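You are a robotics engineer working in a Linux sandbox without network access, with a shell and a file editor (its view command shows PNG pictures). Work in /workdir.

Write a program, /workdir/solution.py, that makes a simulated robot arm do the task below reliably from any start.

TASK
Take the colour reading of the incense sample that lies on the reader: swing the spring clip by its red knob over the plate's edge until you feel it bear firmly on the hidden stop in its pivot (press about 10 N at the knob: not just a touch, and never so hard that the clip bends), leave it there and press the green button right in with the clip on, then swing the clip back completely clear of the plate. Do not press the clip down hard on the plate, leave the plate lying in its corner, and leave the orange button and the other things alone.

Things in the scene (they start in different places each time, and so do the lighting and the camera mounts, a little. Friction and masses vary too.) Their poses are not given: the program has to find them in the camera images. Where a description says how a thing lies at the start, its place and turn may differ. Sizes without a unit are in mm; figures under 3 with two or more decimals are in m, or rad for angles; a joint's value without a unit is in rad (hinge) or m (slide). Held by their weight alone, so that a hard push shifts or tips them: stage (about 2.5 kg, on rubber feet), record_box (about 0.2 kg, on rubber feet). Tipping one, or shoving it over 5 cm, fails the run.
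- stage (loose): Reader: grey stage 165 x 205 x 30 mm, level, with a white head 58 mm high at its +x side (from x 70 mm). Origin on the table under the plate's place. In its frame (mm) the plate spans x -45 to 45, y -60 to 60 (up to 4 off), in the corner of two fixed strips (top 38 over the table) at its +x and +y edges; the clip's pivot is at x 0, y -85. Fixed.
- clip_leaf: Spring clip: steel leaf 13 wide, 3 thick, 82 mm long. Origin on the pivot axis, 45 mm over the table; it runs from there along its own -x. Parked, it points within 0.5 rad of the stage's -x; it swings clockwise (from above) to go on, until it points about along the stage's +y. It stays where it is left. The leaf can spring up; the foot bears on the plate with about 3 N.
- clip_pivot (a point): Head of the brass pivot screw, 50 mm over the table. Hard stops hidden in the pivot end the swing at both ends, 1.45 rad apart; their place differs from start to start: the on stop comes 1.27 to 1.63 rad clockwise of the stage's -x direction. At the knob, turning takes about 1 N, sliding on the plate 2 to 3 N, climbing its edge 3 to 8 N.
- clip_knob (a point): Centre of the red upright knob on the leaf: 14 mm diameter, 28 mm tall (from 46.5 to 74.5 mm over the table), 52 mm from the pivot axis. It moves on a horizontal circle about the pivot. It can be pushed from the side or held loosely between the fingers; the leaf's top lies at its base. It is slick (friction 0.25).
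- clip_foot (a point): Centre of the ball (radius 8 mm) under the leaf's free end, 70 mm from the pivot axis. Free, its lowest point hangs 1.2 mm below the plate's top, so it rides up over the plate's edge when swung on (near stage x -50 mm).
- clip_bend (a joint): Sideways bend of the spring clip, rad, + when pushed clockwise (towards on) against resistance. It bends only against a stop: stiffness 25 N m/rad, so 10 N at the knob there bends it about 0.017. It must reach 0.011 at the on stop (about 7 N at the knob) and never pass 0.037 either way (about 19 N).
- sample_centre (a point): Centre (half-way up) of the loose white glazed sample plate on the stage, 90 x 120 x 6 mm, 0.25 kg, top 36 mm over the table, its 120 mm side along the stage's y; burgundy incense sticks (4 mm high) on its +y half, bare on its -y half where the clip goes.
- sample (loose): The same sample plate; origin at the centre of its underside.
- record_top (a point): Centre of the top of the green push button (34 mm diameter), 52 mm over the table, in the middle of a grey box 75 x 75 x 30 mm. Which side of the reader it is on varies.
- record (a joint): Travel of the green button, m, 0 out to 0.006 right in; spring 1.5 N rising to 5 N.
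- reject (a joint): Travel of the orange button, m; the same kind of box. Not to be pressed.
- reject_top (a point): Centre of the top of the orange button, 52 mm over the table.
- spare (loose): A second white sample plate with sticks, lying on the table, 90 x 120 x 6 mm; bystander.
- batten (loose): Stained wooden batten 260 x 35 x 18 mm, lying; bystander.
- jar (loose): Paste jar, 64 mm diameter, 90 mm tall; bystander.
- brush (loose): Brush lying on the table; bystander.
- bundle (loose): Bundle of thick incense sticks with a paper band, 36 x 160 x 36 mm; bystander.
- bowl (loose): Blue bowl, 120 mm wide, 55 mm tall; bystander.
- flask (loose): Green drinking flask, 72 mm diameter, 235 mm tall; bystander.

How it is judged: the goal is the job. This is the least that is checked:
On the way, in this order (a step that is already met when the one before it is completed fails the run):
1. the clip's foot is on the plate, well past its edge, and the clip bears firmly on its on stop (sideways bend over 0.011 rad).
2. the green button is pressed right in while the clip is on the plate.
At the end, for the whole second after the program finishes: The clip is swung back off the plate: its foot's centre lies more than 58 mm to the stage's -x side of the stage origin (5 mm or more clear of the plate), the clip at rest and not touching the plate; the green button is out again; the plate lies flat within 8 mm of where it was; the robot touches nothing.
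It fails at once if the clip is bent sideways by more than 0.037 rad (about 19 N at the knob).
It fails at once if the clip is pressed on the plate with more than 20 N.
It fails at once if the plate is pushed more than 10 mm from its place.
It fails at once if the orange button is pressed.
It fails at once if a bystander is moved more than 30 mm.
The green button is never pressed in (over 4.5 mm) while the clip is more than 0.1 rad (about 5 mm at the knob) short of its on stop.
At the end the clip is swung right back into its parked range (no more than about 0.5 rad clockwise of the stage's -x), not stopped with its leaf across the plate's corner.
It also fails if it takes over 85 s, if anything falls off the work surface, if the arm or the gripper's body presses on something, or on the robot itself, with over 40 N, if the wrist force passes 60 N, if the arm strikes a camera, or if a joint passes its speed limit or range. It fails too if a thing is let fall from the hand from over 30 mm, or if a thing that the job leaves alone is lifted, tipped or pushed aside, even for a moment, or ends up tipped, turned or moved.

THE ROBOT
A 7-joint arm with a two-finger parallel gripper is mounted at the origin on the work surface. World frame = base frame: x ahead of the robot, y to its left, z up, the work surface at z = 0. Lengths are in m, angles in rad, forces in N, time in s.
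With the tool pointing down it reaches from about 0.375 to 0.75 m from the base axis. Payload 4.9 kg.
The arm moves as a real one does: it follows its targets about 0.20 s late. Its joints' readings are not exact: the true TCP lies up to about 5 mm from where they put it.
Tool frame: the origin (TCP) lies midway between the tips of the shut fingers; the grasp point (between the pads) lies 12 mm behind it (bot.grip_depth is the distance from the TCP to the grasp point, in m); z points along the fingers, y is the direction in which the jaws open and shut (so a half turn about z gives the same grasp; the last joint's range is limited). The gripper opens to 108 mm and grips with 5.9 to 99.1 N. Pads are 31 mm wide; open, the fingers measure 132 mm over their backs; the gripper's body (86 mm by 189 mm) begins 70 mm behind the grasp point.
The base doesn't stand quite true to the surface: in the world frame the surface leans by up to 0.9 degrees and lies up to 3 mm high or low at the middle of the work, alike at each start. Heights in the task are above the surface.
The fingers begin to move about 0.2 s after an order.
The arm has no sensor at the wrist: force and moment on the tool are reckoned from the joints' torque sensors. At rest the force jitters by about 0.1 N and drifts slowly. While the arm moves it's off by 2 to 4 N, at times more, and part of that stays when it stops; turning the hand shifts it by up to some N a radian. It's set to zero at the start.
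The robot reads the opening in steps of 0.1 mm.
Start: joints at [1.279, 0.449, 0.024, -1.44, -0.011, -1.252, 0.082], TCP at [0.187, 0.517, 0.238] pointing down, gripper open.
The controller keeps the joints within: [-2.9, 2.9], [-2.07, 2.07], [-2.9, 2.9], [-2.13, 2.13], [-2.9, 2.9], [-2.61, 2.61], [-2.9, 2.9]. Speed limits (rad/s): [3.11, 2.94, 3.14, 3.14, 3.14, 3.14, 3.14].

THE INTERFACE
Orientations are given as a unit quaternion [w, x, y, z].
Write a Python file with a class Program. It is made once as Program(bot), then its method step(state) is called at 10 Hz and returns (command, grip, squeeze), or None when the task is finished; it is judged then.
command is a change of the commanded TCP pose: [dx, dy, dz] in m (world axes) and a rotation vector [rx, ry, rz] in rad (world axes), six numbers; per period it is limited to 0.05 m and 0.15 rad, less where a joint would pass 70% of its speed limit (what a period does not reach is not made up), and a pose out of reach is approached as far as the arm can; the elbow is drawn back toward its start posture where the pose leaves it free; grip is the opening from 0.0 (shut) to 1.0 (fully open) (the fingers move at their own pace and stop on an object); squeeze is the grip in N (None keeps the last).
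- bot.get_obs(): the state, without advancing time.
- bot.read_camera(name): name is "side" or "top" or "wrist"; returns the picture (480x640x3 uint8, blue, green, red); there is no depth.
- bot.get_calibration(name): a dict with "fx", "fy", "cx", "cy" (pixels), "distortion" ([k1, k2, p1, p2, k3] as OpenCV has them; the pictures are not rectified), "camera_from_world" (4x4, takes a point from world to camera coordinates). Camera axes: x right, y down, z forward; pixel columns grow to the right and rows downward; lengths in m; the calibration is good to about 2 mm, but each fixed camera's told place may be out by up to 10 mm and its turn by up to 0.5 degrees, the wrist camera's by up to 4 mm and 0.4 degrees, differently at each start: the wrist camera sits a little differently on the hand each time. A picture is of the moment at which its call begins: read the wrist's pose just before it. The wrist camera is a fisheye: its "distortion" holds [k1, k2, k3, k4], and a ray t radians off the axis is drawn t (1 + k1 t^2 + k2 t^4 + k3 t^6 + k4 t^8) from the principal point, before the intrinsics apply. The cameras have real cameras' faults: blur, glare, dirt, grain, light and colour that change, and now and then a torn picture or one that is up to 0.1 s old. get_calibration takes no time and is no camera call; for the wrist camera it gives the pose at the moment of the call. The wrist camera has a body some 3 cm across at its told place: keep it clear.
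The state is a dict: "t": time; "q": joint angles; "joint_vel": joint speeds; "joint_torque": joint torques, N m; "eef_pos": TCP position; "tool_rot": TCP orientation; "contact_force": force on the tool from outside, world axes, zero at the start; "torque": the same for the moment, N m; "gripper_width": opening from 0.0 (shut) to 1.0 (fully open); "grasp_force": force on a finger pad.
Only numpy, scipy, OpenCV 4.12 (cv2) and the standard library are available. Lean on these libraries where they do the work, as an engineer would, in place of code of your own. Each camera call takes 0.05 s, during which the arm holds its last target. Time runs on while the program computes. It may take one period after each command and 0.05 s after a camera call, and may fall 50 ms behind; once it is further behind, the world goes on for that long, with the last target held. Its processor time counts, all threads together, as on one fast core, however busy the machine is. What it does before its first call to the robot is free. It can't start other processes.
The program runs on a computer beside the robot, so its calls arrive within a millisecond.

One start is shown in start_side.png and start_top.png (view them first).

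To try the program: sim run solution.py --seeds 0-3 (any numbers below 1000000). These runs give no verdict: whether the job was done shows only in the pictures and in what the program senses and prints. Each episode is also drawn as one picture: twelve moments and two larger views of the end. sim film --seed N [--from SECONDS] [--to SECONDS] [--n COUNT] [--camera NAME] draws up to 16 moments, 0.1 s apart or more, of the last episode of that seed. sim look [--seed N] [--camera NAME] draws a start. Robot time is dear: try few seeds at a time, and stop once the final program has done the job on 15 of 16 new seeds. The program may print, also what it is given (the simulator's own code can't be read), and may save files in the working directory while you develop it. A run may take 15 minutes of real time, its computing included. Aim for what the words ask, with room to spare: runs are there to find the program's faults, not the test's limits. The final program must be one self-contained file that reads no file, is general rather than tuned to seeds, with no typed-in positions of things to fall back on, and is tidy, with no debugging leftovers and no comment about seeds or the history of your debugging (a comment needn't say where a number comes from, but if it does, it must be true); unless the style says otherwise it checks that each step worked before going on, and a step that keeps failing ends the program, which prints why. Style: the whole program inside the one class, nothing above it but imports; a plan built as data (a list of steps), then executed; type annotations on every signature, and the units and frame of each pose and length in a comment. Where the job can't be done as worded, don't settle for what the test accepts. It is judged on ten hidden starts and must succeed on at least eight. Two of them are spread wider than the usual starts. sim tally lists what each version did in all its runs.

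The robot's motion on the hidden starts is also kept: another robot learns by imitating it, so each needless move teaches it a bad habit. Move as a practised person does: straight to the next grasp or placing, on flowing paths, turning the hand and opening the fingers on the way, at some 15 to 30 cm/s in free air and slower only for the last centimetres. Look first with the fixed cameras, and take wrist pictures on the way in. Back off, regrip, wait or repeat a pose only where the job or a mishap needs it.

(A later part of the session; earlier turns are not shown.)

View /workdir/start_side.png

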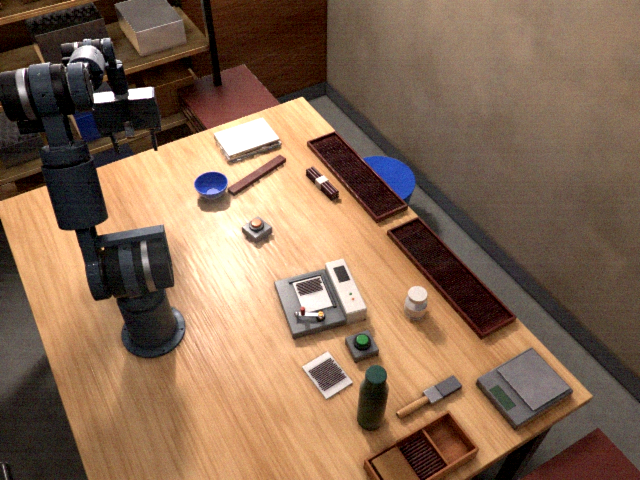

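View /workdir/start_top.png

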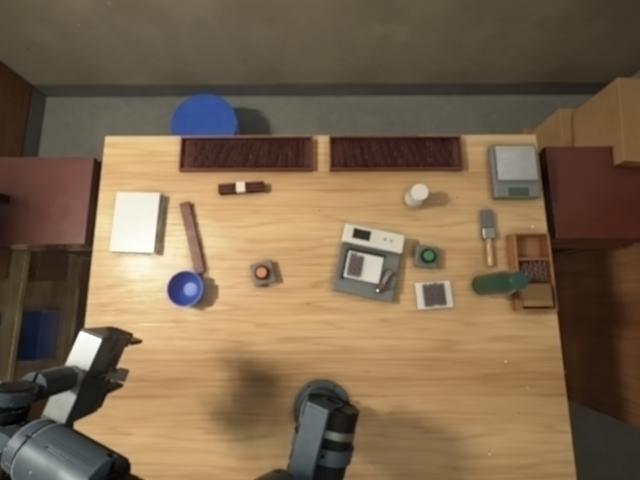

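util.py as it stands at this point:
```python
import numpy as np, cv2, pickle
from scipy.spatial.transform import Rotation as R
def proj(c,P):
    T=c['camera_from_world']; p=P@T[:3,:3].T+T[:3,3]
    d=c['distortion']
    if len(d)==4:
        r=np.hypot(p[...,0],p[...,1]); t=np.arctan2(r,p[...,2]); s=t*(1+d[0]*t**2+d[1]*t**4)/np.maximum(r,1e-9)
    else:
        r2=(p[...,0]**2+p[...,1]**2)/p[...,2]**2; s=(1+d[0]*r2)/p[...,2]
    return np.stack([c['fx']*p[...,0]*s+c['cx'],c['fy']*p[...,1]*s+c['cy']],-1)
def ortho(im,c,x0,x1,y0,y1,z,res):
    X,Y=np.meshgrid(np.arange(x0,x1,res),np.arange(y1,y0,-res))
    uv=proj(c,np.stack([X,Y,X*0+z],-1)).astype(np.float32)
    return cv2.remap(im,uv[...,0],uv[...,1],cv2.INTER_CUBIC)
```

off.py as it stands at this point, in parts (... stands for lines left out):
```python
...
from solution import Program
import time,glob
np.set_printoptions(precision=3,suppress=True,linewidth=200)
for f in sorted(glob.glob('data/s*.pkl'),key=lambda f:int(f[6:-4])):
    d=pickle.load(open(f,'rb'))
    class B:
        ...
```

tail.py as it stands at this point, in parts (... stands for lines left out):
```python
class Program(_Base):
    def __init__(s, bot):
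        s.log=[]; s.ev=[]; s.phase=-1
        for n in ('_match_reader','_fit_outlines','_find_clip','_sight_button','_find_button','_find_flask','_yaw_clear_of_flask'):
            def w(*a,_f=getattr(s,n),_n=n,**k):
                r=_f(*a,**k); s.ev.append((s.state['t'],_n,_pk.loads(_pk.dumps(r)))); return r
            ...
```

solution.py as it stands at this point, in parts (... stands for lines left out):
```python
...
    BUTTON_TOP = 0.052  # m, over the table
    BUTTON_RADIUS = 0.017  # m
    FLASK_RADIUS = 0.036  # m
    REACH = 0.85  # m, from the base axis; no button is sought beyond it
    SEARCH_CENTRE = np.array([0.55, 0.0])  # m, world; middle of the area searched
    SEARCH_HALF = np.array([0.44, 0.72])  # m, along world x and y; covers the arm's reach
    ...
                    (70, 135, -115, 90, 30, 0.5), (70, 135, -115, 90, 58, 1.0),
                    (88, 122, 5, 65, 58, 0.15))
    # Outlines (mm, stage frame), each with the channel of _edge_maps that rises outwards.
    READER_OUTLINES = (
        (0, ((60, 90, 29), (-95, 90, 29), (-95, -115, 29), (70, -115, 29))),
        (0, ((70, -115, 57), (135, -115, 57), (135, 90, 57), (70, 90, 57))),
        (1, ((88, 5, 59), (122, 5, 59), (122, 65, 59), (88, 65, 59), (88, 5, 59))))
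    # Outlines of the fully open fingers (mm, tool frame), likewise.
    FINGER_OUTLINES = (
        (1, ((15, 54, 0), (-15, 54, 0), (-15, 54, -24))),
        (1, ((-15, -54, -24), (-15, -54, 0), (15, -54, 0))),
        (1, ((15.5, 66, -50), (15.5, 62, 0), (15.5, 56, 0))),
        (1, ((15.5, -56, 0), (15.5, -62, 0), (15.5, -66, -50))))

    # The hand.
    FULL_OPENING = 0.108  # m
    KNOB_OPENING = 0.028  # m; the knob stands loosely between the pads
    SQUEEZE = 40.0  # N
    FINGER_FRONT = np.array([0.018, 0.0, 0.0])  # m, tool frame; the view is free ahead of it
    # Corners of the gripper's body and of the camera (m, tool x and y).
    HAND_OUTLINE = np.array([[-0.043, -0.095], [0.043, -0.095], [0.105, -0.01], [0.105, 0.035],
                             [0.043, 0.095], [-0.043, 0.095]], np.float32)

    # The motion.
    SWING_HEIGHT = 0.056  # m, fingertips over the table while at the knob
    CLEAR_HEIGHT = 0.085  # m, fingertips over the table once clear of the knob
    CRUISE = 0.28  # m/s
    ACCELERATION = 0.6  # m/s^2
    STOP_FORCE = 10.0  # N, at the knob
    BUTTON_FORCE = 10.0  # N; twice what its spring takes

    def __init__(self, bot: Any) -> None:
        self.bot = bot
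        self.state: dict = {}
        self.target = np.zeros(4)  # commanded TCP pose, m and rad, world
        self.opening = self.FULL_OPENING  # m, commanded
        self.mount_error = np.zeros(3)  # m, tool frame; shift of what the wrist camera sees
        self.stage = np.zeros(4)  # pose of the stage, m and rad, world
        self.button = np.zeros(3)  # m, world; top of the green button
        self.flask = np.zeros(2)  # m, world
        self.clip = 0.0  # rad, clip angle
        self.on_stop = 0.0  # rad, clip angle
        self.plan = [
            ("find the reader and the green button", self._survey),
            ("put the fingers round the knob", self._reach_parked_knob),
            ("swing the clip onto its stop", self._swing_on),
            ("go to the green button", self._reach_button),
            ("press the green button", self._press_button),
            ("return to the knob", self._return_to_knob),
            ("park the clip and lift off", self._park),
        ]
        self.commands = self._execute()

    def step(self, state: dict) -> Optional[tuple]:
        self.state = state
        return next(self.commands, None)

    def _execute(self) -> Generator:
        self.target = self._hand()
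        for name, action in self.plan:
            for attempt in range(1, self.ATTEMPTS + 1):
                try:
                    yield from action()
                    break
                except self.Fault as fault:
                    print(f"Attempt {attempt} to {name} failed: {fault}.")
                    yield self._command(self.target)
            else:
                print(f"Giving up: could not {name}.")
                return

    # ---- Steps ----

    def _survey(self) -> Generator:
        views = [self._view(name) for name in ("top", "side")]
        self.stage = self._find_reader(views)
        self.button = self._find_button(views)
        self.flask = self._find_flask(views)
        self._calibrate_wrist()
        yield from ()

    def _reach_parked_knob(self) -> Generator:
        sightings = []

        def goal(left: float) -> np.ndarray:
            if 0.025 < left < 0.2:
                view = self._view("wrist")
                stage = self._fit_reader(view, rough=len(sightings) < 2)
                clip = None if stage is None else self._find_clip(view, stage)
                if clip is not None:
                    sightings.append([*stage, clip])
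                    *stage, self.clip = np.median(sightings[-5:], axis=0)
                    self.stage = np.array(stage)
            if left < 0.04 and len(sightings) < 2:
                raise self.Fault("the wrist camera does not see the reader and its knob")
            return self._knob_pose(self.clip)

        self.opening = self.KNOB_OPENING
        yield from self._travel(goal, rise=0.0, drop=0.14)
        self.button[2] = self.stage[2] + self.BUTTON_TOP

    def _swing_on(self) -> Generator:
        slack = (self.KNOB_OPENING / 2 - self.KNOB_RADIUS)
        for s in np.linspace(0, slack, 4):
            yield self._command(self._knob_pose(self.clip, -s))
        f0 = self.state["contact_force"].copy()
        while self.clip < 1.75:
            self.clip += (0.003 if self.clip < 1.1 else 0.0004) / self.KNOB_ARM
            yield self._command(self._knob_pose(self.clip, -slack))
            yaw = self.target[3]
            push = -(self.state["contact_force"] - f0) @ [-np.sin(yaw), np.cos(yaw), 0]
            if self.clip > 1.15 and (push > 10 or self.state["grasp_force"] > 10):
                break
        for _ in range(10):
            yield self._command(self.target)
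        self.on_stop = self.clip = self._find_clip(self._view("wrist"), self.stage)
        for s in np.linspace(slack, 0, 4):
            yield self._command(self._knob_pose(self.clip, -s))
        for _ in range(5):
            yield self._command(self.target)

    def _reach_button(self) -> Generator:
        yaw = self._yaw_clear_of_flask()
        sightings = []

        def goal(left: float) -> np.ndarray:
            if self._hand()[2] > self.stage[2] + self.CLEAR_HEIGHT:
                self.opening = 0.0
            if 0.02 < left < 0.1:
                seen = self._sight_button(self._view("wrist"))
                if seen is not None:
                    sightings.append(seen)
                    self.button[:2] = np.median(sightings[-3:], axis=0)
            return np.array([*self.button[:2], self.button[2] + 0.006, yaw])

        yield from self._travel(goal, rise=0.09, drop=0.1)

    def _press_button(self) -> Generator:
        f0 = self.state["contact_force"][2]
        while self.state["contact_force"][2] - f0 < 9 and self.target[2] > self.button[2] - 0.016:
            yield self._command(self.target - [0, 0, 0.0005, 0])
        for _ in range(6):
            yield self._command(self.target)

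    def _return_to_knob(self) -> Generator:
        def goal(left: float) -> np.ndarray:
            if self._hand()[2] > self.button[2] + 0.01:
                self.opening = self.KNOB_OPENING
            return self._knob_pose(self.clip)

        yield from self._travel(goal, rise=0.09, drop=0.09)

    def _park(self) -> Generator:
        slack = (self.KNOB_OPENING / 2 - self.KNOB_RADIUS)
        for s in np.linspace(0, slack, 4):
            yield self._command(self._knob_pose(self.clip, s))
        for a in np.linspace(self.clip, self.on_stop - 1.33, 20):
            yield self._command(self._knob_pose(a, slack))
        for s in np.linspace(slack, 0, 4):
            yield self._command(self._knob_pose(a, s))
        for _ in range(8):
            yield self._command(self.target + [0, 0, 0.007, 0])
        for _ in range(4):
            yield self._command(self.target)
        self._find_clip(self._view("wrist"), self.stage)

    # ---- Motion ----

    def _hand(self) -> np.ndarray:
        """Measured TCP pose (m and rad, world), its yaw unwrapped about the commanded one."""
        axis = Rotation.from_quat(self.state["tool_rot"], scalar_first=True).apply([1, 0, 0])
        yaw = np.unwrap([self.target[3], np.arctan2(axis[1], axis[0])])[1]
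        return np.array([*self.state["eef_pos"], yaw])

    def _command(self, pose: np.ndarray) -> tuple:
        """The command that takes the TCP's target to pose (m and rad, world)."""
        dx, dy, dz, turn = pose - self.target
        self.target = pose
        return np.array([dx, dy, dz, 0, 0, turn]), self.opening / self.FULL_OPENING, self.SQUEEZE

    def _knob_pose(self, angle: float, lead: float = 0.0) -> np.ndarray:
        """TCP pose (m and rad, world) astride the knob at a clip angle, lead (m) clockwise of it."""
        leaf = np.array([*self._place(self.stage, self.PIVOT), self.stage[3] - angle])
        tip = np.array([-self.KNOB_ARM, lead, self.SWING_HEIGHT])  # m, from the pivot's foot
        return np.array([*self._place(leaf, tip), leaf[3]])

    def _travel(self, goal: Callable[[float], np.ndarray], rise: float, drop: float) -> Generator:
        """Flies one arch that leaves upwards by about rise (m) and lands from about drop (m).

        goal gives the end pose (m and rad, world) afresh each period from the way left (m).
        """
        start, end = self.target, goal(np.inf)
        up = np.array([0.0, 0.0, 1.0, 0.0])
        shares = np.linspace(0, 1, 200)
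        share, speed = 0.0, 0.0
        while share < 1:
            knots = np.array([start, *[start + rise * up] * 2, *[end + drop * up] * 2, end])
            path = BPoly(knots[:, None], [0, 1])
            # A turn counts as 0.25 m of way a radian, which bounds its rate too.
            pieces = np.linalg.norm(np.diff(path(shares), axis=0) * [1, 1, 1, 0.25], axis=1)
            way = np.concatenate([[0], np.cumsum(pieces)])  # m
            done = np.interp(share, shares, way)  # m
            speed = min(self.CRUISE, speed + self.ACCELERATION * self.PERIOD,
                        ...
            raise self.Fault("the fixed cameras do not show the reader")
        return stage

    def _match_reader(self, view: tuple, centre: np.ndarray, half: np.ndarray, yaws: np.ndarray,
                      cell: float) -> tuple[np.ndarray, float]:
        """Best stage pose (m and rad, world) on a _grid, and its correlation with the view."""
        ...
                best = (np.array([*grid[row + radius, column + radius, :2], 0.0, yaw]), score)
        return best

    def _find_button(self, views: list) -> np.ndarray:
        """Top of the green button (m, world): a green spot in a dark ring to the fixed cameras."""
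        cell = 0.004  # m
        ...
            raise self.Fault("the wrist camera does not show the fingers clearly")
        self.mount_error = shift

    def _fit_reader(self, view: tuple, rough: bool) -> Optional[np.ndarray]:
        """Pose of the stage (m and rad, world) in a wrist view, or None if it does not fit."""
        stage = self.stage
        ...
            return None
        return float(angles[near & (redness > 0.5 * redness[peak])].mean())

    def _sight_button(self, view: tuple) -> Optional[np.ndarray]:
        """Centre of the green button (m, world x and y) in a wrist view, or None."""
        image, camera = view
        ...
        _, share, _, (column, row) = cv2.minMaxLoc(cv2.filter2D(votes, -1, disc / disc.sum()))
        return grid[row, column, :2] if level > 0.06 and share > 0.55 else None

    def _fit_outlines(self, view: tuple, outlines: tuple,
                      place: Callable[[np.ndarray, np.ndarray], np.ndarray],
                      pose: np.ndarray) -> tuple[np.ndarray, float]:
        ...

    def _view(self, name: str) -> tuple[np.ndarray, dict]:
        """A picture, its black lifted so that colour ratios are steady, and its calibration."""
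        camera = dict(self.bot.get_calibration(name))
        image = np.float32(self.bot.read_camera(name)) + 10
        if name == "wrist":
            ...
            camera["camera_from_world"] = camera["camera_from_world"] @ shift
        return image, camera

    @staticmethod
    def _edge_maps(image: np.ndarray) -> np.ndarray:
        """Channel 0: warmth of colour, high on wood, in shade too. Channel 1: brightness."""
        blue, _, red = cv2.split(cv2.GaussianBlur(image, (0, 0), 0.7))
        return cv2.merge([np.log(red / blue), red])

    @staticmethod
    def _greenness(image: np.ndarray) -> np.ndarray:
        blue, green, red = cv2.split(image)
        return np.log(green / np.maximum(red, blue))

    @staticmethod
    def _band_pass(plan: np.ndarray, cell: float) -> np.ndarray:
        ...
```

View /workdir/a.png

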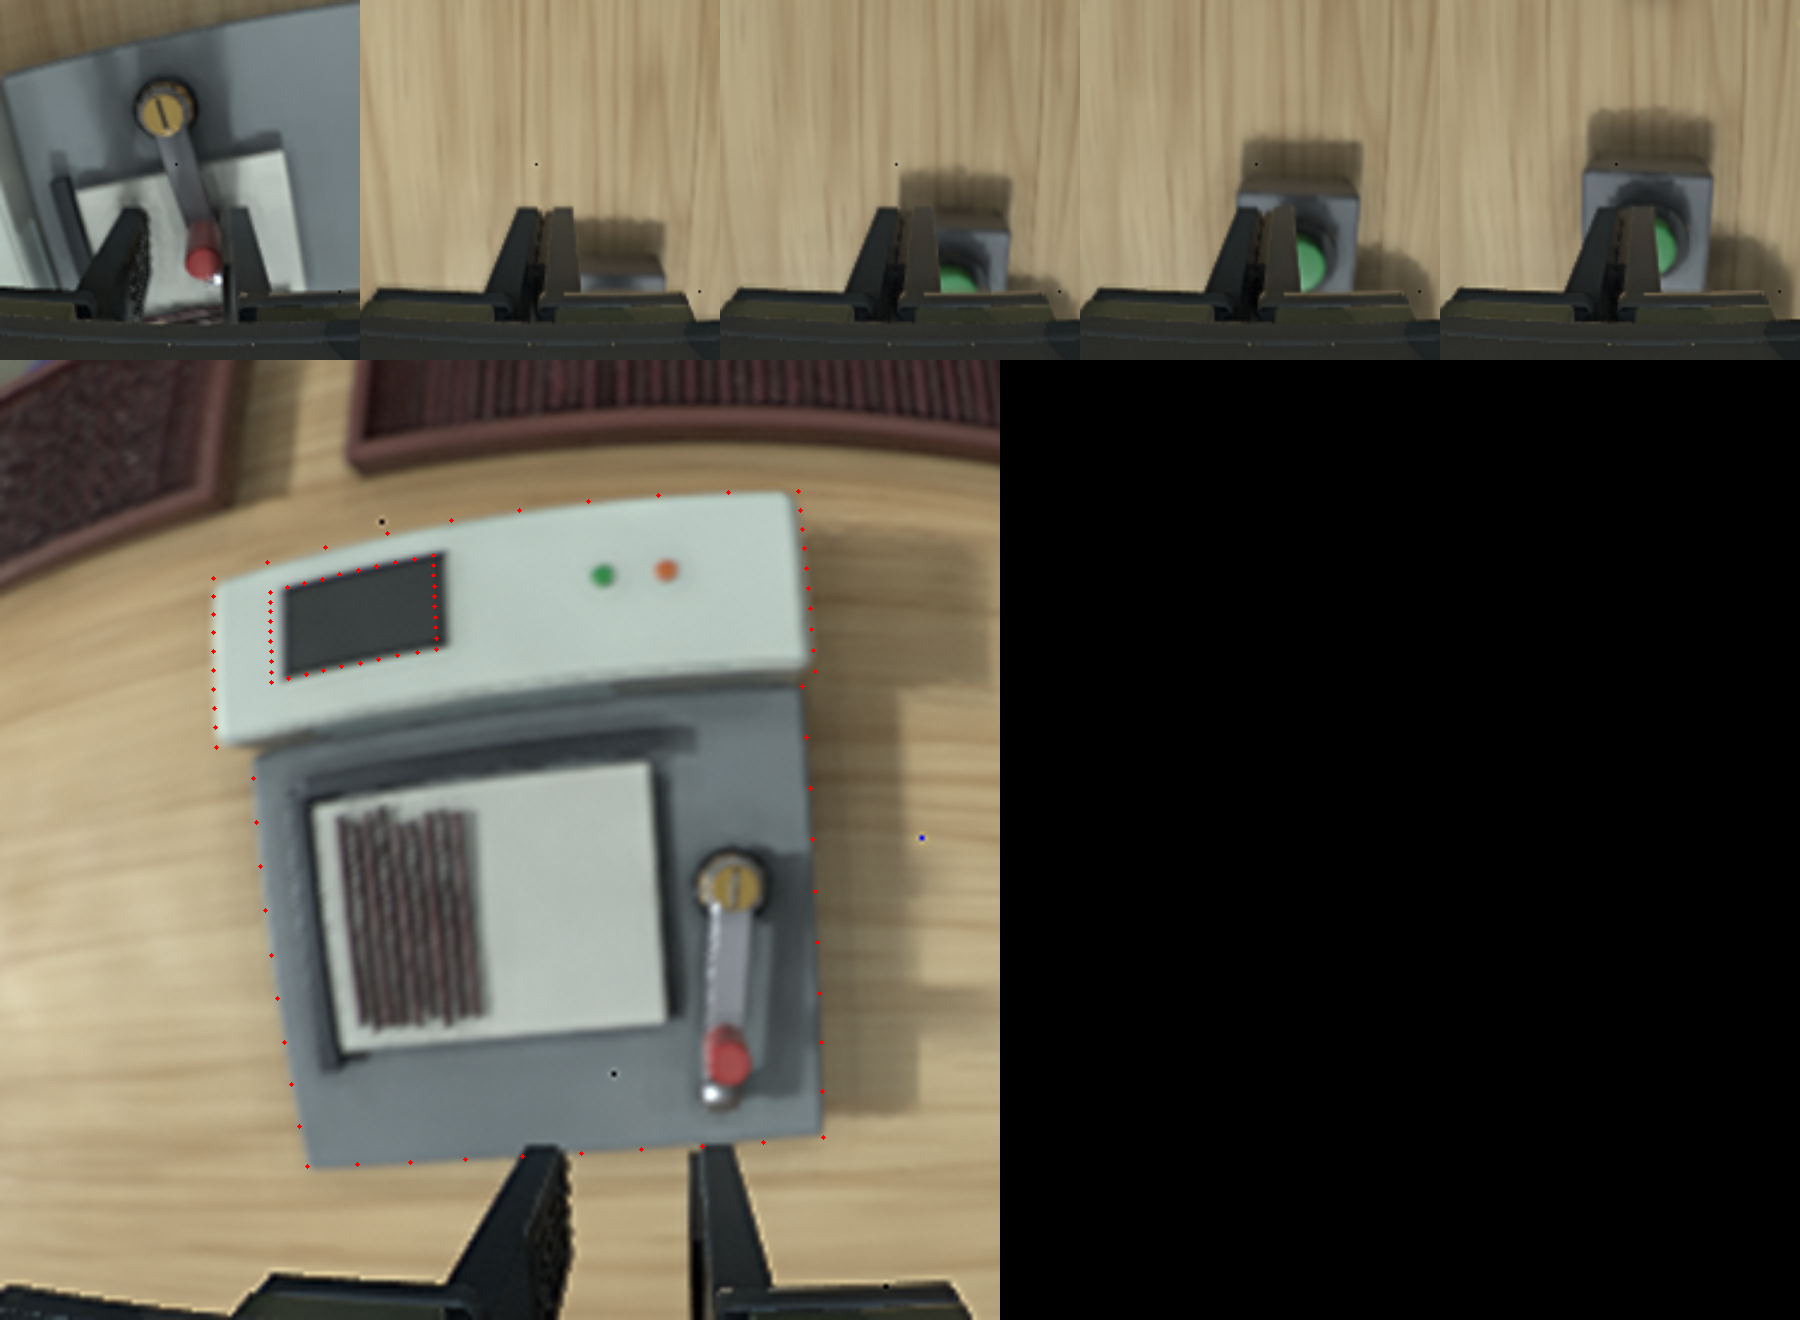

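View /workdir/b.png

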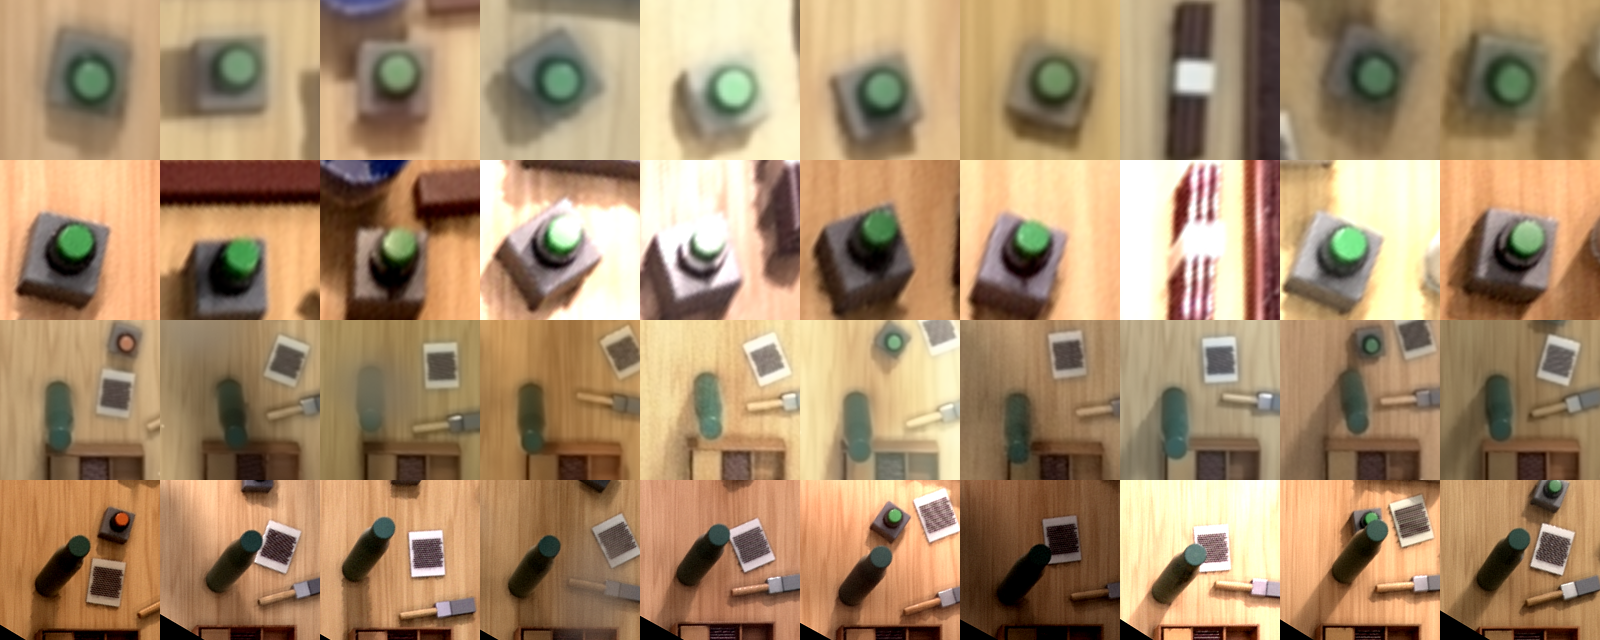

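```bash
cd /workdir; cat > edit.py <<'E'
s=open('solution.py').read()
def between(a,b,new):
    global s
    i=s.index(a); j=s.index(b,i); s=s[:i]+new+s[j:]
def rep(a,b):
    global s
    assert a in s,a; s=s.replace(a,b)
between('    READER_OUTLINES = (','    def _hand(','''    READER_OUTLINES = (
        (0, ((60, 89.5, 29), (-94.5, 89.5, 29), (-94.5, -115, 29), (70, -115, 29))),
        (0, ((70, -115, 57), (135, -115, 57), (135, 89.5, 57), (70, 89.5, 57))),
        (1, ((88, 0, 59), (122, 0, 59), (122, 60, 59), (88, 60, 59), (88, 0, 59))))
    # Outlines of the fully open fingers (mm, tool frame), likewise.
    FINGER_OUTLINES = (
        (1, ((15, 54, -3), (-15, 54, -3), (-15, 54, -27))),
        (1, ((-15, -54, -27), (-15, -54, -3), (15, -54, -3))),
        (1, ((15.5, 66, -53), (15.5, 62, -3), (15.5, 56, -3))),
        (1, ((15.5, -56, -3), (15.5, -62, -3), (15.5, -66, -53))))

    # The hand.
    FULL_OPENING = 0.108  # m
    KNOB_OPENING = 0.028  # m; the knob stands loosely between the pads
    BUTTON_OPENING = 0.002  # m; the tips press as one, yet the pads do not load each other
    SLACK = (KNOB_OPENING / 2 - KNOB_RADIUS) / KNOB_ARM  # rad, of swing before a pad meets the knob
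    SQUEEZE = 40.0  # N
    FINGER_FRONT = np.array([0.018, 0.0, 0.0])  # m, tool frame; the view is free ahead of it
    BODY_HALF = np.array([0.043, 0.095])  # m, along tool x and y
    CAMERA = np.array([0.084, -0.013])  # m, ahead of the TCP and to its left
    CAMERA_RADIUS = 0.02  # m

    # The motion.
    SWING_HEIGHT = 0.056  # m, fingertips over the table while at the knob
    CLEAR_HEIGHT = 0.085  # m, fingertips over the table once clear of the knob
    CRUISE = 0.28  # m/s
    ACCELERATION = 0.6  # m/s^2
    RETARGET = np.array([0.006, 0.006, 0.006, 0.08])  # m and rad, world; a goal's shift per period
    SWING_RATE = 1.0  # rad/s
    FEEL_SPEED = 0.006  # m/s
    STOP_FORCE = 10.0  # N, at the knob
    BUTTON_FORCE = 8.0  # N; its spring takes 5

    def __init__(self, bot: Any) -> None:
        self.bot = bot
        self.state: dict = {}
        self.target = np.zeros(4)  # commanded TCP pose, m and rad, world
        self.opening = self.FULL_OPENING  # m, commanded
        self.mount_error = np.zeros(3)  # m, tool frame; shift of what the wrist camera sees
        self.stage = np.zeros(4)  # pose of the stage, m and rad, world
        self.surveyed_stage = np.zeros(4)  # the same as the fixed cameras put it
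        self.green_spots: list = []  # m, world, as the fixed cameras put them; likeliest first
        self.flask = np.zeros(2)  # m, world, as the fixed cameras put it
        self.button_sightings: list = []  # m, world x and y, by the wrist camera
        self.button_misses = 0
        self.clip = 0.0  # rad, clip angle
        self.on_stop = 0.0  # rad, clip angle
        # Each step: its name, its action, and how many steps to go back if it fails.
        self.plan = [
            ("find the reader and the green button", self._survey, 0),
            ("put the fingers round the knob", self._reach_parked_knob, 0),
            ("swing the clip onto its stop", self._swing_on, 1),
            ("go to the green button", self._reach_button, 0),
            ("press the green button", self._press_button, 1),
            ("return to the knob", self._return_to_knob, 0),
            ("park the clip and lift off", self._park, 1),
        ]
        self.commands = self._execute()

    def step(self, state: dict) -> Optional[tuple]:
        self.state = state
        return next(self.commands, None)

    def _execute(self) -> Generator:
        self.target = self._hand()
        index, failures = 0, [0] * len(self.plan)
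        while index < len(self.plan):
            name, action, back = self.plan[index]
            try:
                yield from action()
                index += 1
            except self.Fault as fault:
                failures[index] += 1
                print(f"Attempt {failures[index]} to {name} failed: {fault}.")
                for _ in range(5):
                    yield self._command(self.target)
                self.target = self._hand()
                if failures[index] == self.ATTEMPTS:
                    print(f"Giving up: could not {name}.")
                    yield from self._lift()
                    return
                index -= back

    # ---- Steps ----

    def _survey(self) -> Generator:
        views = [self._view(name) for name in ("top", "side")]
        matches = [self._find_reader(view) for view in views]
        self.stage, best = max(matches, key=lambda match: match[1])
        if best < 0.35:
            raise self.Fault("the fixed cameras do not show the reader")
        self.surveyed_stage = self.stage
        # Both cameras are brought to agree on the reader before their views are combined.
        views = [(image, self._shifted(camera, (stage - self.stage)[:3]) if score > 0.5 else camera)
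                 for (image, camera), (stage, score) in zip(views, matches)]
        self.green_spots = self._find_green_spots(views)
        if not self.green_spots:
            raise self.Fault("the fixed cameras do not show the green button")
        self.flask = self._find_flask(views)
        self.mount_error = self._find_mount_error()
        yield from ()

    def _reach_parked_knob(self) -> Generator:
        sightings = []  # each the stage's pose (m and rad, world) and the clip angle (rad)

        def goal(left: float) -> np.ndarray:
            if left > 0.22:
                self._watch_button()
            elif left > 0.035:
                view = self._view("wrist")
                stage = self._fit_reader(view, rough=len(sightings) < 3)
                clip = None if stage is None else self._find_clip(view, stage)
                if clip is not None:
                    sightings.append([*stage, clip])
                    middle = np.median(sightings[-5:], axis=0)
                    self.stage, self.clip = middle[:4], middle[4]
            elif len(sightings) < 3:
                raise self.Fault("the wrist camera does not show the reader and its knob")
            return self._knob_pose(self.clip)

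        self.opening = self.KNOB_OPENING
        yield from self._travel(goal, apex=0.2)

    def _swing_on(self) -> Generator:
        first, last = np.array(self.ON_STOP) + [-0.06, 0.12] + self.SLACK  # rad, of the hand
        yield from self._swing(first, limit=12.0)
        if self._pad_force() > 12.0:
            raise self.Fault("the clip jams short of its stop")
        yield from self._bear(lambda way: self._knob_pose(first + way / self.KNOB_ARM),
                              (last - first) * self.KNOB_ARM, self.STOP_FORCE, stiffness=5000.0)
        self.clip = self.on_stop = self._swing_angle(self._hand()) - self.SLACK
        yield from self._swing(self._swing_angle(self.target) - self.SLACK / 2)

    def _reach_button(self) -> Generator:
        self._watch_button()
        spot, yaw = self.green_spots[0], self._yaw_clear_of_flask()

        def goal(left: float) -> np.ndarray:
            if self._hand()[2] > self.stage[2] + self.CLEAR_HEIGHT:
                self.opening = self.BUTTON_OPENING
            self._watch_button()
            if self.green_spots[0] is not spot:
                raise self.Fault("the wrist camera shows no green button there")
            return np.array([*(self._button() + [0, 0, 0.003]), yaw])

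        yield from self._travel(goal, apex=0.15)

    def _press_button(self) -> Generator:
        down = np.array([0.0, 0.0, -1.0, 0.0])
        pace = 0.0013  # m per period; the lagging hand feels the button before it is sent past it
        while self._pad_force() < 0.8:
            if self.target[2] < self._button()[2] - 0.014:
                raise self.Fault("no button is felt under the fingers")
            yield self._command(self.target + pace * down)
        touch = self._hand()[2]  # m, world z
        while self.target[2] - pace > touch - 0.005:
            yield self._command(self.target + pace * down)
        start = self.target
        yield from self._bear(lambda way: start + way * down, 0.006, self.BUTTON_FORCE,
                              stiffness=5000.0)
        if touch - self._hand()[2] < 0.0025:
            raise self.Fault("the button does not go in")

    def _return_to_knob(self) -> Generator:
        def goal(left: float) -> np.ndarray:
            if self._hand()[2] > self._button()[2] + 0.005:
                self.opening = self.KNOB_OPENING
            return self._knob_pose(self.clip)

        yield from self._travel(goal, apex=0.15)

    def _park(self) -> Generator:
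        self.clip = self.on_stop - self.SWING + 0.09  # rad; just short of the off stop
        yield from self._swing(self.clip - self.SLACK, limit=9.0)
        yield from self._swing(self._swing_angle(self.target) + self.SLACK / 4)
        self.clip = self._swing_angle(self.target) + self.SLACK * 3 / 4
        yield from self._lift()
        for _ in range(self.ATTEMPTS):
            view = self._view("wrist")
            stage = self._fit_reader(view, rough=False)
            seen = self._find_clip(view, self.stage if stage is None else stage)
            if seen is not None:
                self.clip = seen
                if seen < self.PARKED:
                    break
        if self.clip >= self.PARKED:
            raise self.Fault(f"the clip stands at {self.clip:.2f} rad, outside its parked range")

    # ---- Motion ----

    def _pad_force(self) -> float:
        """Force (N) on the open fingers: the reading is the mean of the two pads.

        Unlike the force reckoned from the joints it has no offset while the arm moves.
        """
        return 2 * self.state["grasp_force"]

''')
between('    def _knob_pose(','    def _match_reader(','''    def _knob_pose(self, angle: float) -> np.ndarray:
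        """TCP pose (m and rad, world) with the fingers astride the knob at a clip angle (rad)."""
        leaf = np.array([*self._place(self.stage, self.PIVOT), self.stage[3] - angle])
        tip = np.array([-self.KNOB_ARM, 0.0, self.SWING_HEIGHT])  # m, leaf's axes, from the table
        return np.array([*self._place(leaf, tip), leaf[3]])

    def _swing_angle(self, pose: np.ndarray) -> float:
        """The clip angle (rad) at which a TCP pose (m and rad, world) lies from the pivot."""
        x, y, _ = self._place(self.stage, self.PIVOT) - pose[:3]
        return self.stage[3] - np.arctan2(y, x)

    def _travel(self, goal: Callable[[float], np.ndarray], apex: float) -> Generator:
        """Flies one arch, nearly up to apex (m, world z), that leaves and lands upright.

        goal gives the end pose (m and rad, world) afresh each period from the way left (m).
        """
        start, end = self.target, goal(np.inf)
        shares = np.linspace(0, 1, 200)
        share, speed, then = 0.0, 0.0, self.bot.get_obs()["t"]
        while share < 1:
            knots = np.repeat([start, end], 3, axis=0)
            knots[1:5, 2] = np.maximum(knots[1:5, 2], apex)
            path = BPoly(knots[:, None], [0, 1])
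            # A turn counts as 0.2 m of way a radian, which bounds its rate too.
            pieces = np.linalg.norm(np.diff(path(shares), axis=0) * [1, 1, 1, 0.2], axis=1)
            way = np.concatenate([[0], np.cumsum(pieces)])  # m
            left = way[-1] - np.interp(share, shares, way)  # m
            speed = min(self.CRUISE, speed + self.ACCELERATION * self.PERIOD, 0.025 + 2.5 * left)
            now = self.bot.get_obs()["t"]  # s; a picture lengthens the period by half
            left -= speed * np.clip(now - then, self.PERIOD, 1.5 * self.PERIOD)
            share, then = np.interp(way[-1] - left, way, shares), now
            yield self._command(path(share))
            if share > 0.5 and self._pad_force() > 6.0:
                yield self._command(self._hand())
                raise self.Fault("the fingers met something on the way down")
            end = end + np.clip(goal(left) - end, -self.RETARGET, self.RETARGET)
        if np.linalg.norm((self._hand() - end)[:2]) > 0.004:
            raise self.Fault("the hand did not get there")

    def _swing(self, end: float, limit: float = np.inf) -> Generator:
        """Takes the hand round the pivot to the angle end (rad), or until it feels limit (N)."""
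        angle, rate = self._swing_angle(self.target), 0.0  # rad; rad/s
        while abs(end - angle) > 1e-6:
            rate = min(self.SWING_RATE, rate + 0.35,
                       self.FEEL_SPEED / self.KNOB_ARM + 4 * abs(end - angle))
            angle += np.clip(end - angle, -rate * self.PERIOD, rate * self.PERIOD)
            yield self._command(self._knob_pose(angle))
            if self._pad_force() > limit:
                self.clip = self._swing_angle(self._hand()) - self.SLACK * np.sign(
                    angle - self._swing_angle(self._hand()))
                yield self._command(self._knob_pose(self.clip))
                raise self.Fault(f"the clip jams at {self.clip:.2f} rad")

    def _bear(self, path: Callable[[float], np.ndarray], length: float, force: float) -> Generator:
        """Feels along a path for a hard stop and bears on it with force (N) for a moment.

        path gives the TCP pose (m and rad, world) from the way gone (m), at most length.
        """
        advances, firm = [self.FEEL_SPEED * self.PERIOD], 0  # m, one per period
        while firm < 2:
            if sum(advances) > length:
                raise self.Fault("no stop is felt")
            yield self._command(path(sum(advances)))
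            lacking = force - self._pad_force()  # N
            firm = firm + 1 if lacking < 0.7 else 0
            # The last two advances have yet to arrive at the hand.
            advances.append(np.clip(lacking / self.STIFFNESS - 0.7 * sum(advances[-2:]),
                                    0, self.FEEL_SPEED * self.PERIOD))

    def _lift(self) -> Generator:
        """Raises the hand 0.06 m, clear of the knob."""
        start = self.target
        for phase in np.linspace(0, np.pi, 7)[1:]:
            yield self._command(start + [0, 0, 0.03 * (1 - np.cos(phase)), 0])

    def _yaw_clear_of_flask(self) -> float:
        """The hand's yaw (rad, world) at the button: the least turn that keeps off the flask."""
        flask = self.flask + (self.stage - self.surveyed_stage)[:2]  # m, world
        button = self._button()

        def cost(yaw: float) -> float:
            poses = np.linspace(self.target, [*button, yaw], 20)
            offsets = np.column_stack([flask - poses[:, :2], np.zeros(len(poses))])  # m, world
            local = Rotation.from_euler("z", -poses[:, 3:]).apply(offsets)[:, :2]  # m, ahead, left
            body = np.linalg.norm(np.maximum(np.abs(local) - self.BODY_HALF, 0), axis=1)
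            camera = np.linalg.norm(local - self.CAMERA, axis=1) - self.CAMERA_RADIUS
            gap = min(body.min(), camera.min()) - self.FLASK_RADIUS  # m
            return abs(yaw - self.target[3]) + 250 * max(0.03 - gap, 0)

        within_joint_range = np.arctan2(button[1], button[0]) + np.arange(-2.3, 2.31, 0.1)  # rad
        unturned = np.clip(self.target[3], within_joint_range[0], within_joint_range[-1])
        return min([unturned, *within_joint_range], key=cost)

    # ---- Finding things ----

    def _find_reader(self, view: tuple) -> tuple[np.ndarray, float]:
        """Rough pose of the stage (m and rad, world) in a fixed view, and its correlation."""
        stage, _ = self._match_reader(view, self.SEARCH_CENTRE, self.SEARCH_HALF,
                                      np.arange(-1.2, 1.21, 0.12), cell=0.008)
        return self._match_reader(view, stage[:2], np.full(2, 0.17),
                                  stage[3] + np.arange(-0.12, 0.13, 0.04), cell=0.004)

''')
rep('''        if self._pad_force() > 12.0:
            raise self.Fault("the clip jams short of its stop")
''','')
rep(", stiffness=5000.0)",")");rep(",\n                              stiffness=5000.0)",")")
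rep("(rad), or until it feels limit (N).","(rad); over limit (N) is a jam.")
rep("    STOP_FORCE =","    STIFFNESS = 5000.0  # N/m, roughly, of the arm bearing on a stop\n    STOP_FORCE =")
rep("        self.clip = self._swing_angle(self.target) + self.SLACK * 3 / 4\n","")
between('    def _find_button(','    def _fit_reader(','''    def _find_green_spots(self, views: list) -> list:
        """Bright green spots of the button's size at its height (m, world), likeliest first."""
        cell = 0.004  # m
        grid = self._grid(self.SEARCH_CENTRE, self.SEARCH_HALF, self.BUTTON_TOP, cell)
        smaller, larger = (cv2.getStructuringElement(cv2.MORPH_ELLIPSE, (n, n)) for n in (5, 15))

        def button_sized(plan: np.ndarray) -> np.ndarray:
            spots = cv2.morphologyEx(plan, cv2.MORPH_TOPHAT, larger)
            return cv2.morphologyEx(spots, cv2.MORPH_OPEN, smaller)

        scores = np.zeros(grid.shape[:2], np.float32)
        for view in views:
            plan = cv2.GaussianBlur(self._sample(*view, grid), (0, 0), 0.7)
            green = button_sized(np.maximum(self._greenness(plan) - 0.03, 0))
            light = button_sized(np.log(plan[..., 1]))
            scores += np.minimum(green, 0.25) * np.minimum(light / 0.2, 1)
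        scores = cv2.GaussianBlur(scores, (0, 0), 0.008 / cell) * self._beside_reader(grid)
        found = []
        self.dbg = []
        for _ in range(self.ATTEMPTS):
            _, score, _, (column, row) = cv2.minMaxLoc(scores)
            self.dbg.append(score)
            if score > 0.005:
                found.append(grid[row, column])
            cv2.circle(scores, (column, row), round(0.06 / cell), 0, cv2.FILLED)
        return found

    def _find_flask(self, views: list) -> np.ndarray:
        """Axis of the flask (m, world): the upright line that looks dark green all the way up."""
        scores = 0.0
        for height in (0.02, 0.07, 0.12, 0.17, 0.22):  # m, over the table
            grid = self._grid(self.SEARCH_CENTRE, self.SEARCH_HALF, height, 0.008)
            for view in views:
                blue, green, red = cv2.split(self._sample(*view, grid))
                scores = (scores + np.clip(np.log(green / np.maximum(red, 0.85 * blue)), -0.3, 0.15)
                          + 0.2 * np.clip(np.log(np.median(red) / red), 0, 0.5))
        scores = cv2.GaussianBlur(scores, (0, 0), 2.0)
        off_button = np.linalg.norm((grid - self.green_spots[0])[..., :2], axis=2) > 0.07
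        column, row = cv2.minMaxLoc(scores, np.uint8(self._beside_reader(grid) & off_button))[3]
        return grid[row, column, :2]

    def _beside_reader(self, grid: np.ndarray) -> np.ndarray:
        """Which points of a grid (m, world) are within reach and not on the reader."""
        radius = np.linalg.norm(grid[..., :2], axis=2)  # m, from the base axis
        off_reader = np.linalg.norm(grid[..., :2] - self.stage[:2], axis=2) > 0.125
        return off_reader & (self.REACH[0] < radius) & (radius < self.REACH[1])

    def _find_mount_error(self) -> np.ndarray:
        """How far (m, tool frame) the wrist camera shows the open fingers from where they are."""
        tool = Rotation.from_quat(self.state["tool_rot"], scalar_first=True)

        def place(shift: np.ndarray, points: np.ndarray) -> np.ndarray:
            return tool.apply(points + shift) + self.state["eef_pos"]

        fits = [self._fit_outlines(self._view("wrist"), self.FINGER_OUTLINES, place, np.zeros(3))
                for _ in range(3)]
        shifts = [shift for shift, fitting in fits if fitting > 0.7 and np.abs(shift).max() < 0.007]
        if not shifts:
            print("The fingers are not seen clearly; using the wrist calibration as told.")
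            return np.zeros(3)
        return np.median(shifts, axis=0)

''')
between('    def _sight_button(','    def _fit_outlines(','''    def _button(self) -> np.ndarray:
        """Best estimate of the top of the green button (m, world)."""
        top = self.green_spots[0] + (self.stage - self.surveyed_stage)[:3]
        if len(self.button_sightings) > 1:
            top[:2] = np.median([top[:2], *self.button_sightings], axis=0)
        return top

    def _watch_button(self) -> None:
        """Sights the button when the wrist camera passes it; a spot that is not green loses its turn."""
        camera, top, hand = self.bot.get_calibration("wrist"), self._button(), self._hand()
        rim = self._place(np.array([*top, hand[3]]), np.array([-0.03, 0.0, 0.0]))  # m, world
        rows = self._project(camera, np.array([rim, self._place(hand, self.FINGER_FRONT)]))[:, 1]
        hidden = rows[0] > rows[1] or np.linalg.norm(top[:2] - hand[:2]) > 0.3
        if hidden or len(self.button_sightings) >= 4:
            return
        seen = self._sight_button(self._view("wrist"), top)
        if seen is not None:
            self.button_sightings.append(seen)
        elif not self.button_sightings:
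            self.button_misses += 1
            if self.button_misses % 5 == 0:
                self.green_spots.append(self.green_spots.pop(0))

    def _sight_button(self, view: tuple, top: np.ndarray) -> Optional[np.ndarray]:
        """Centre (m, world x and y) of a green disc near top (m, world) in a wrist view, or None."""
        cell = 0.001  # m
        grid = self._grid(top[:2], np.full(2, 0.05), top[2] - 0.003, cell)
        green = cv2.blur(self._greenness(self._sample(*view, grid)), (3, 3))
        level = np.percentile(green, 97)
        votes = np.float32(np.where(green > level / 2, 1, -1))
        size = 2 * round(self.BUTTON_RADIUS / cell) + 1
        disc = cv2.getStructuringElement(cv2.MORPH_ELLIPSE, (size, size))
        covered = cv2.GaussianBlur(cv2.filter2D(votes, -1, disc / disc.sum()), (0, 0), 2.0)
        _, share, _, (column, row) = cv2.minMaxLoc(covered)
        return grid[row, column, :2] if level > 0.1 and share > 0.5 else None

''')
between('        camera = dict(self.bot','    @staticmethod\n    def _edge_maps','''        camera = self.bot.get_calibration(name)
        if name == "wrist":
            tool = Rotation.from_quat(self.state["tool_rot"], scalar_first=True)
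            camera = self._shifted(camera, tool.apply(self.mount_error))
        return np.float32(self.bot.read_camera(name)) + 10, camera

    @staticmethod
    def _shifted(camera: dict, error: np.ndarray) -> dict:
        """Corrects a calibration that shows things displaced by error (m, world)."""
        shift = np.eye(4)
        shift[:3, 3] = error
        return {**camera, "camera_from_world": camera["camera_from_world"] @ shift}

''')
rep('''        blue, green, red = cv2.split(image)
        return np.log(green / np.maximum(red, blue))
''','''        """How much greener than the rest each pixel is; wood, grey and white come out alike."""
        green = np.log(image) @ np.float32([-0.3, 1.0, -0.7])
        return green - np.median(green)
''')
rep("REACH = 0.85  # m, from the base axis; no button is sought beyond it","REACH = (0.28, 0.85)  # m, from the base axis; things are sought between these")
open('solution.py','w').write(s)
E
python3 edit.py; sed -i "s/'_find_button'/'_find_green_spots'/" tail.py
cat > off.py <<'E'
from util import *
from solution import Program
import time,glob
np.set_printoptions(precision=3,suppress=True,linewidth=200)
L=[]
for f in sorted(glob.glob('data/s*.pkl'),key=lambda f:int(f[6:-4])):
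    d=pickle.load(open(f,'rb'))
    class B:
        def get_calibration(s,n): return d[n][1]
        def read_camera(s,n): return d[n][0][0]
    p=Program(B());p.state=d['st'];t=time.process_time()
    list(p._survey());t=time.process_time()-t
    p.target=p._knob_pose(1.5);y=p._yaw_clear_of_flask()
    print(f[5:-4],p.green_spots[0][:2],np.array(p.dbg),p.flask,round(y-p.target[3],2),round(t,2))
    o=ortho(d['top'][0][0],d['top'][1],.25,.85,-.65,.5,.05,.0035)[:328,:171].copy()
    for q,c in((p.green_spots[0],(0,0,255)),(p.flask,(255,0,255)),(p.stage,(255,0,0))): cv2.circle(o,(round((q[0]-.25)/.0035),round((.5-q[1])/.0035)),10,c)
    L.append(o)
cv2.imwrite('a.png',np.vstack([np.hstack(L[i:i+10]) for i in range(0,40,10)]))
E
python3 off.py
```

View /workdir/a.png

```text
s0 [ 0.474 -0.304] [0.441 0.116 0.094] [ 0.358 -0.488] 0.0 0.27
s1 [0.59  0.364] [0.369 0.1   0.078] [ 0.366 -0.464] 0.0 0.24
s2 [ 0.458 -0.36 ] [0.448 0.133 0.083] [ 0.398 -0.512] 0.31 0.25
s3 [0.454 0.36 ] [0.363 0.053 0.052] [ 0.35 -0.52] 0.0 0.23
s4 [ 0.658 -0.188] [0.436 0.189 0.051] [ 0.374 -0.536] 0.0 0.26
s5 [ 0.542 -0.164] [0.252 0.094 0.084] [ 0.342 -0.528] 0.0 0.24
s6 [ 0.606 -0.204] [0.454 0.073 0.06 ] [ 0.342 -0.56 ] 0.0 0.24
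s7 [ 0.654 -0.24 ] [0.454 0.197 0.057] [ 0.398 -0.52 ] 0.0 0.21
s8 [ 0.61  -0.352] [0.458 0.1   0.073] [ 0.35  -0.464] 0.0 0.23
s9 [0.61  0.204] [0.155 0.094 0.08 ] [ 0.366 -0.48 ] 0.0 0.28
s10 [0.626 0.284] [0.351 0.06  0.057] [ 0.358 -0.536] 0.0 0.25
s11 [ 0.438 -0.372] [0.387 0.079 0.071] [ 0.35  -0.544] 0.0 0.25
s12 [ 0.63  -0.284] [0.428 0.099 0.074] [ 0.39  -0.536] 0.0 0.25
s13 [ 0.526 -0.34 ] [0.338 0.073 0.066] [ 0.35 -0.48] 0.0 0.23
s14 [ 0.51  -0.384] [0.405 0.237 0.149] [ 0.374 -0.504] 0.0 0.25
s15 [ 0.442 -0.212] [0.411 0.115 0.059] [ 0.342 -0.504] 0.0 0.25
s16 [ 0.618 -0.356] [0.342 0.084 0.079] [ 0.334 -0.496] 0.0 0.24
s17 [ 0.486 -0.388] [0.463 0.125 0.095] [ 0.358 -0.504] 0.0 0.21
s18 [ 0.682 -0.18 ] [0.369 0.037 0.036] [ 0.342 -0.504] 0.0 0.19
s19 [ 0.454 -0.236] [0.416 0.103 0.099] [ 0.382 -0.496] 0.0 0.2
s20 [ 0.59  -0.352] [0.443 0.13  0.049] [ 0.326 -0.512] 0.0 0.19
s21 [ 0.518 -0.26 ] [0.443 0.162 0.061] [ 0.358 -0.488] 0.0 0.22
s22 [ 0.478 -0.252] [0.468 0.085 0.063] [ 0.382 -0.52 ] 0.0 0.22
s23 [0.542 0.228] [0.324 0.074 0.057] [ 0.334 -0.48 ] 0.0 0.23
s24 [0.63  0.324] [0.435 0.047 0.014] [ 0.326 -0.528] 0.0 0.22
s25 [ 0.43  -0.376] [0.392 0.121 0.106] [ 0.382 -0.48 ] 2.46 0.23
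s26 [0.574 0.324] [0.147 0.026 0.024] [ 0.366 -0.496] 0.0 0.22
s27 [0.51  0.364] [0.426 0.141 0.067] [ 0.39 -0.56] 0.0 0.29
s28 [ 0.582 -0.164] [0.401 0.039 0.037] [ 0.35  -0.472] 0.0 0.24
s29 [ 0.626 -0.304] [0.405 0.103 0.099] [ 0.406 -0.568] 0.0 0.25
s30 [ 0.498 -0.288] [0.386 0.034 0.029] [ 0.35  -0.496] 0.0 0.22
s31 [ 0.602 -0.304] [0.258 0.049 0.048] [ 0.366 -0.52 ] 0.0 0.25
s32 [0.482 0.376] [0.354 0.12  0.046] [ 0.374 -0.52 ] 0.0 0.25
s33 [ 0.382 -0.256] [0.45  0.074 0.046] [ 0.334 -0.52 ] 0.0 0.27
s34 [0.578 0.204] [0.414 0.065 0.035] [ 0.326 -0.528] 0.0 0.26
s35 [ 0.374 -0.224] [0.432 0.058 0.052] [ 0.35  -0.512] 0.0 0.24
s36 [ 0.41 -0.4 ] [0.441 0.108 0.045] [ 0.39 -0.56] -0.39 0.24
s37 [0.502 0.292] [0.337 0.089 0.076] [ 0.326 -0.472] 0.0 0.24
s38 [ 0.55  -0.324] [0.435 0.088 0.057] [ 0.358 -0.52 ] 0.0 0.23
s39 [0.506 0.332] [0.358 0.056 0.033] [ 0.382 -0.504] 0.0 0.22
```

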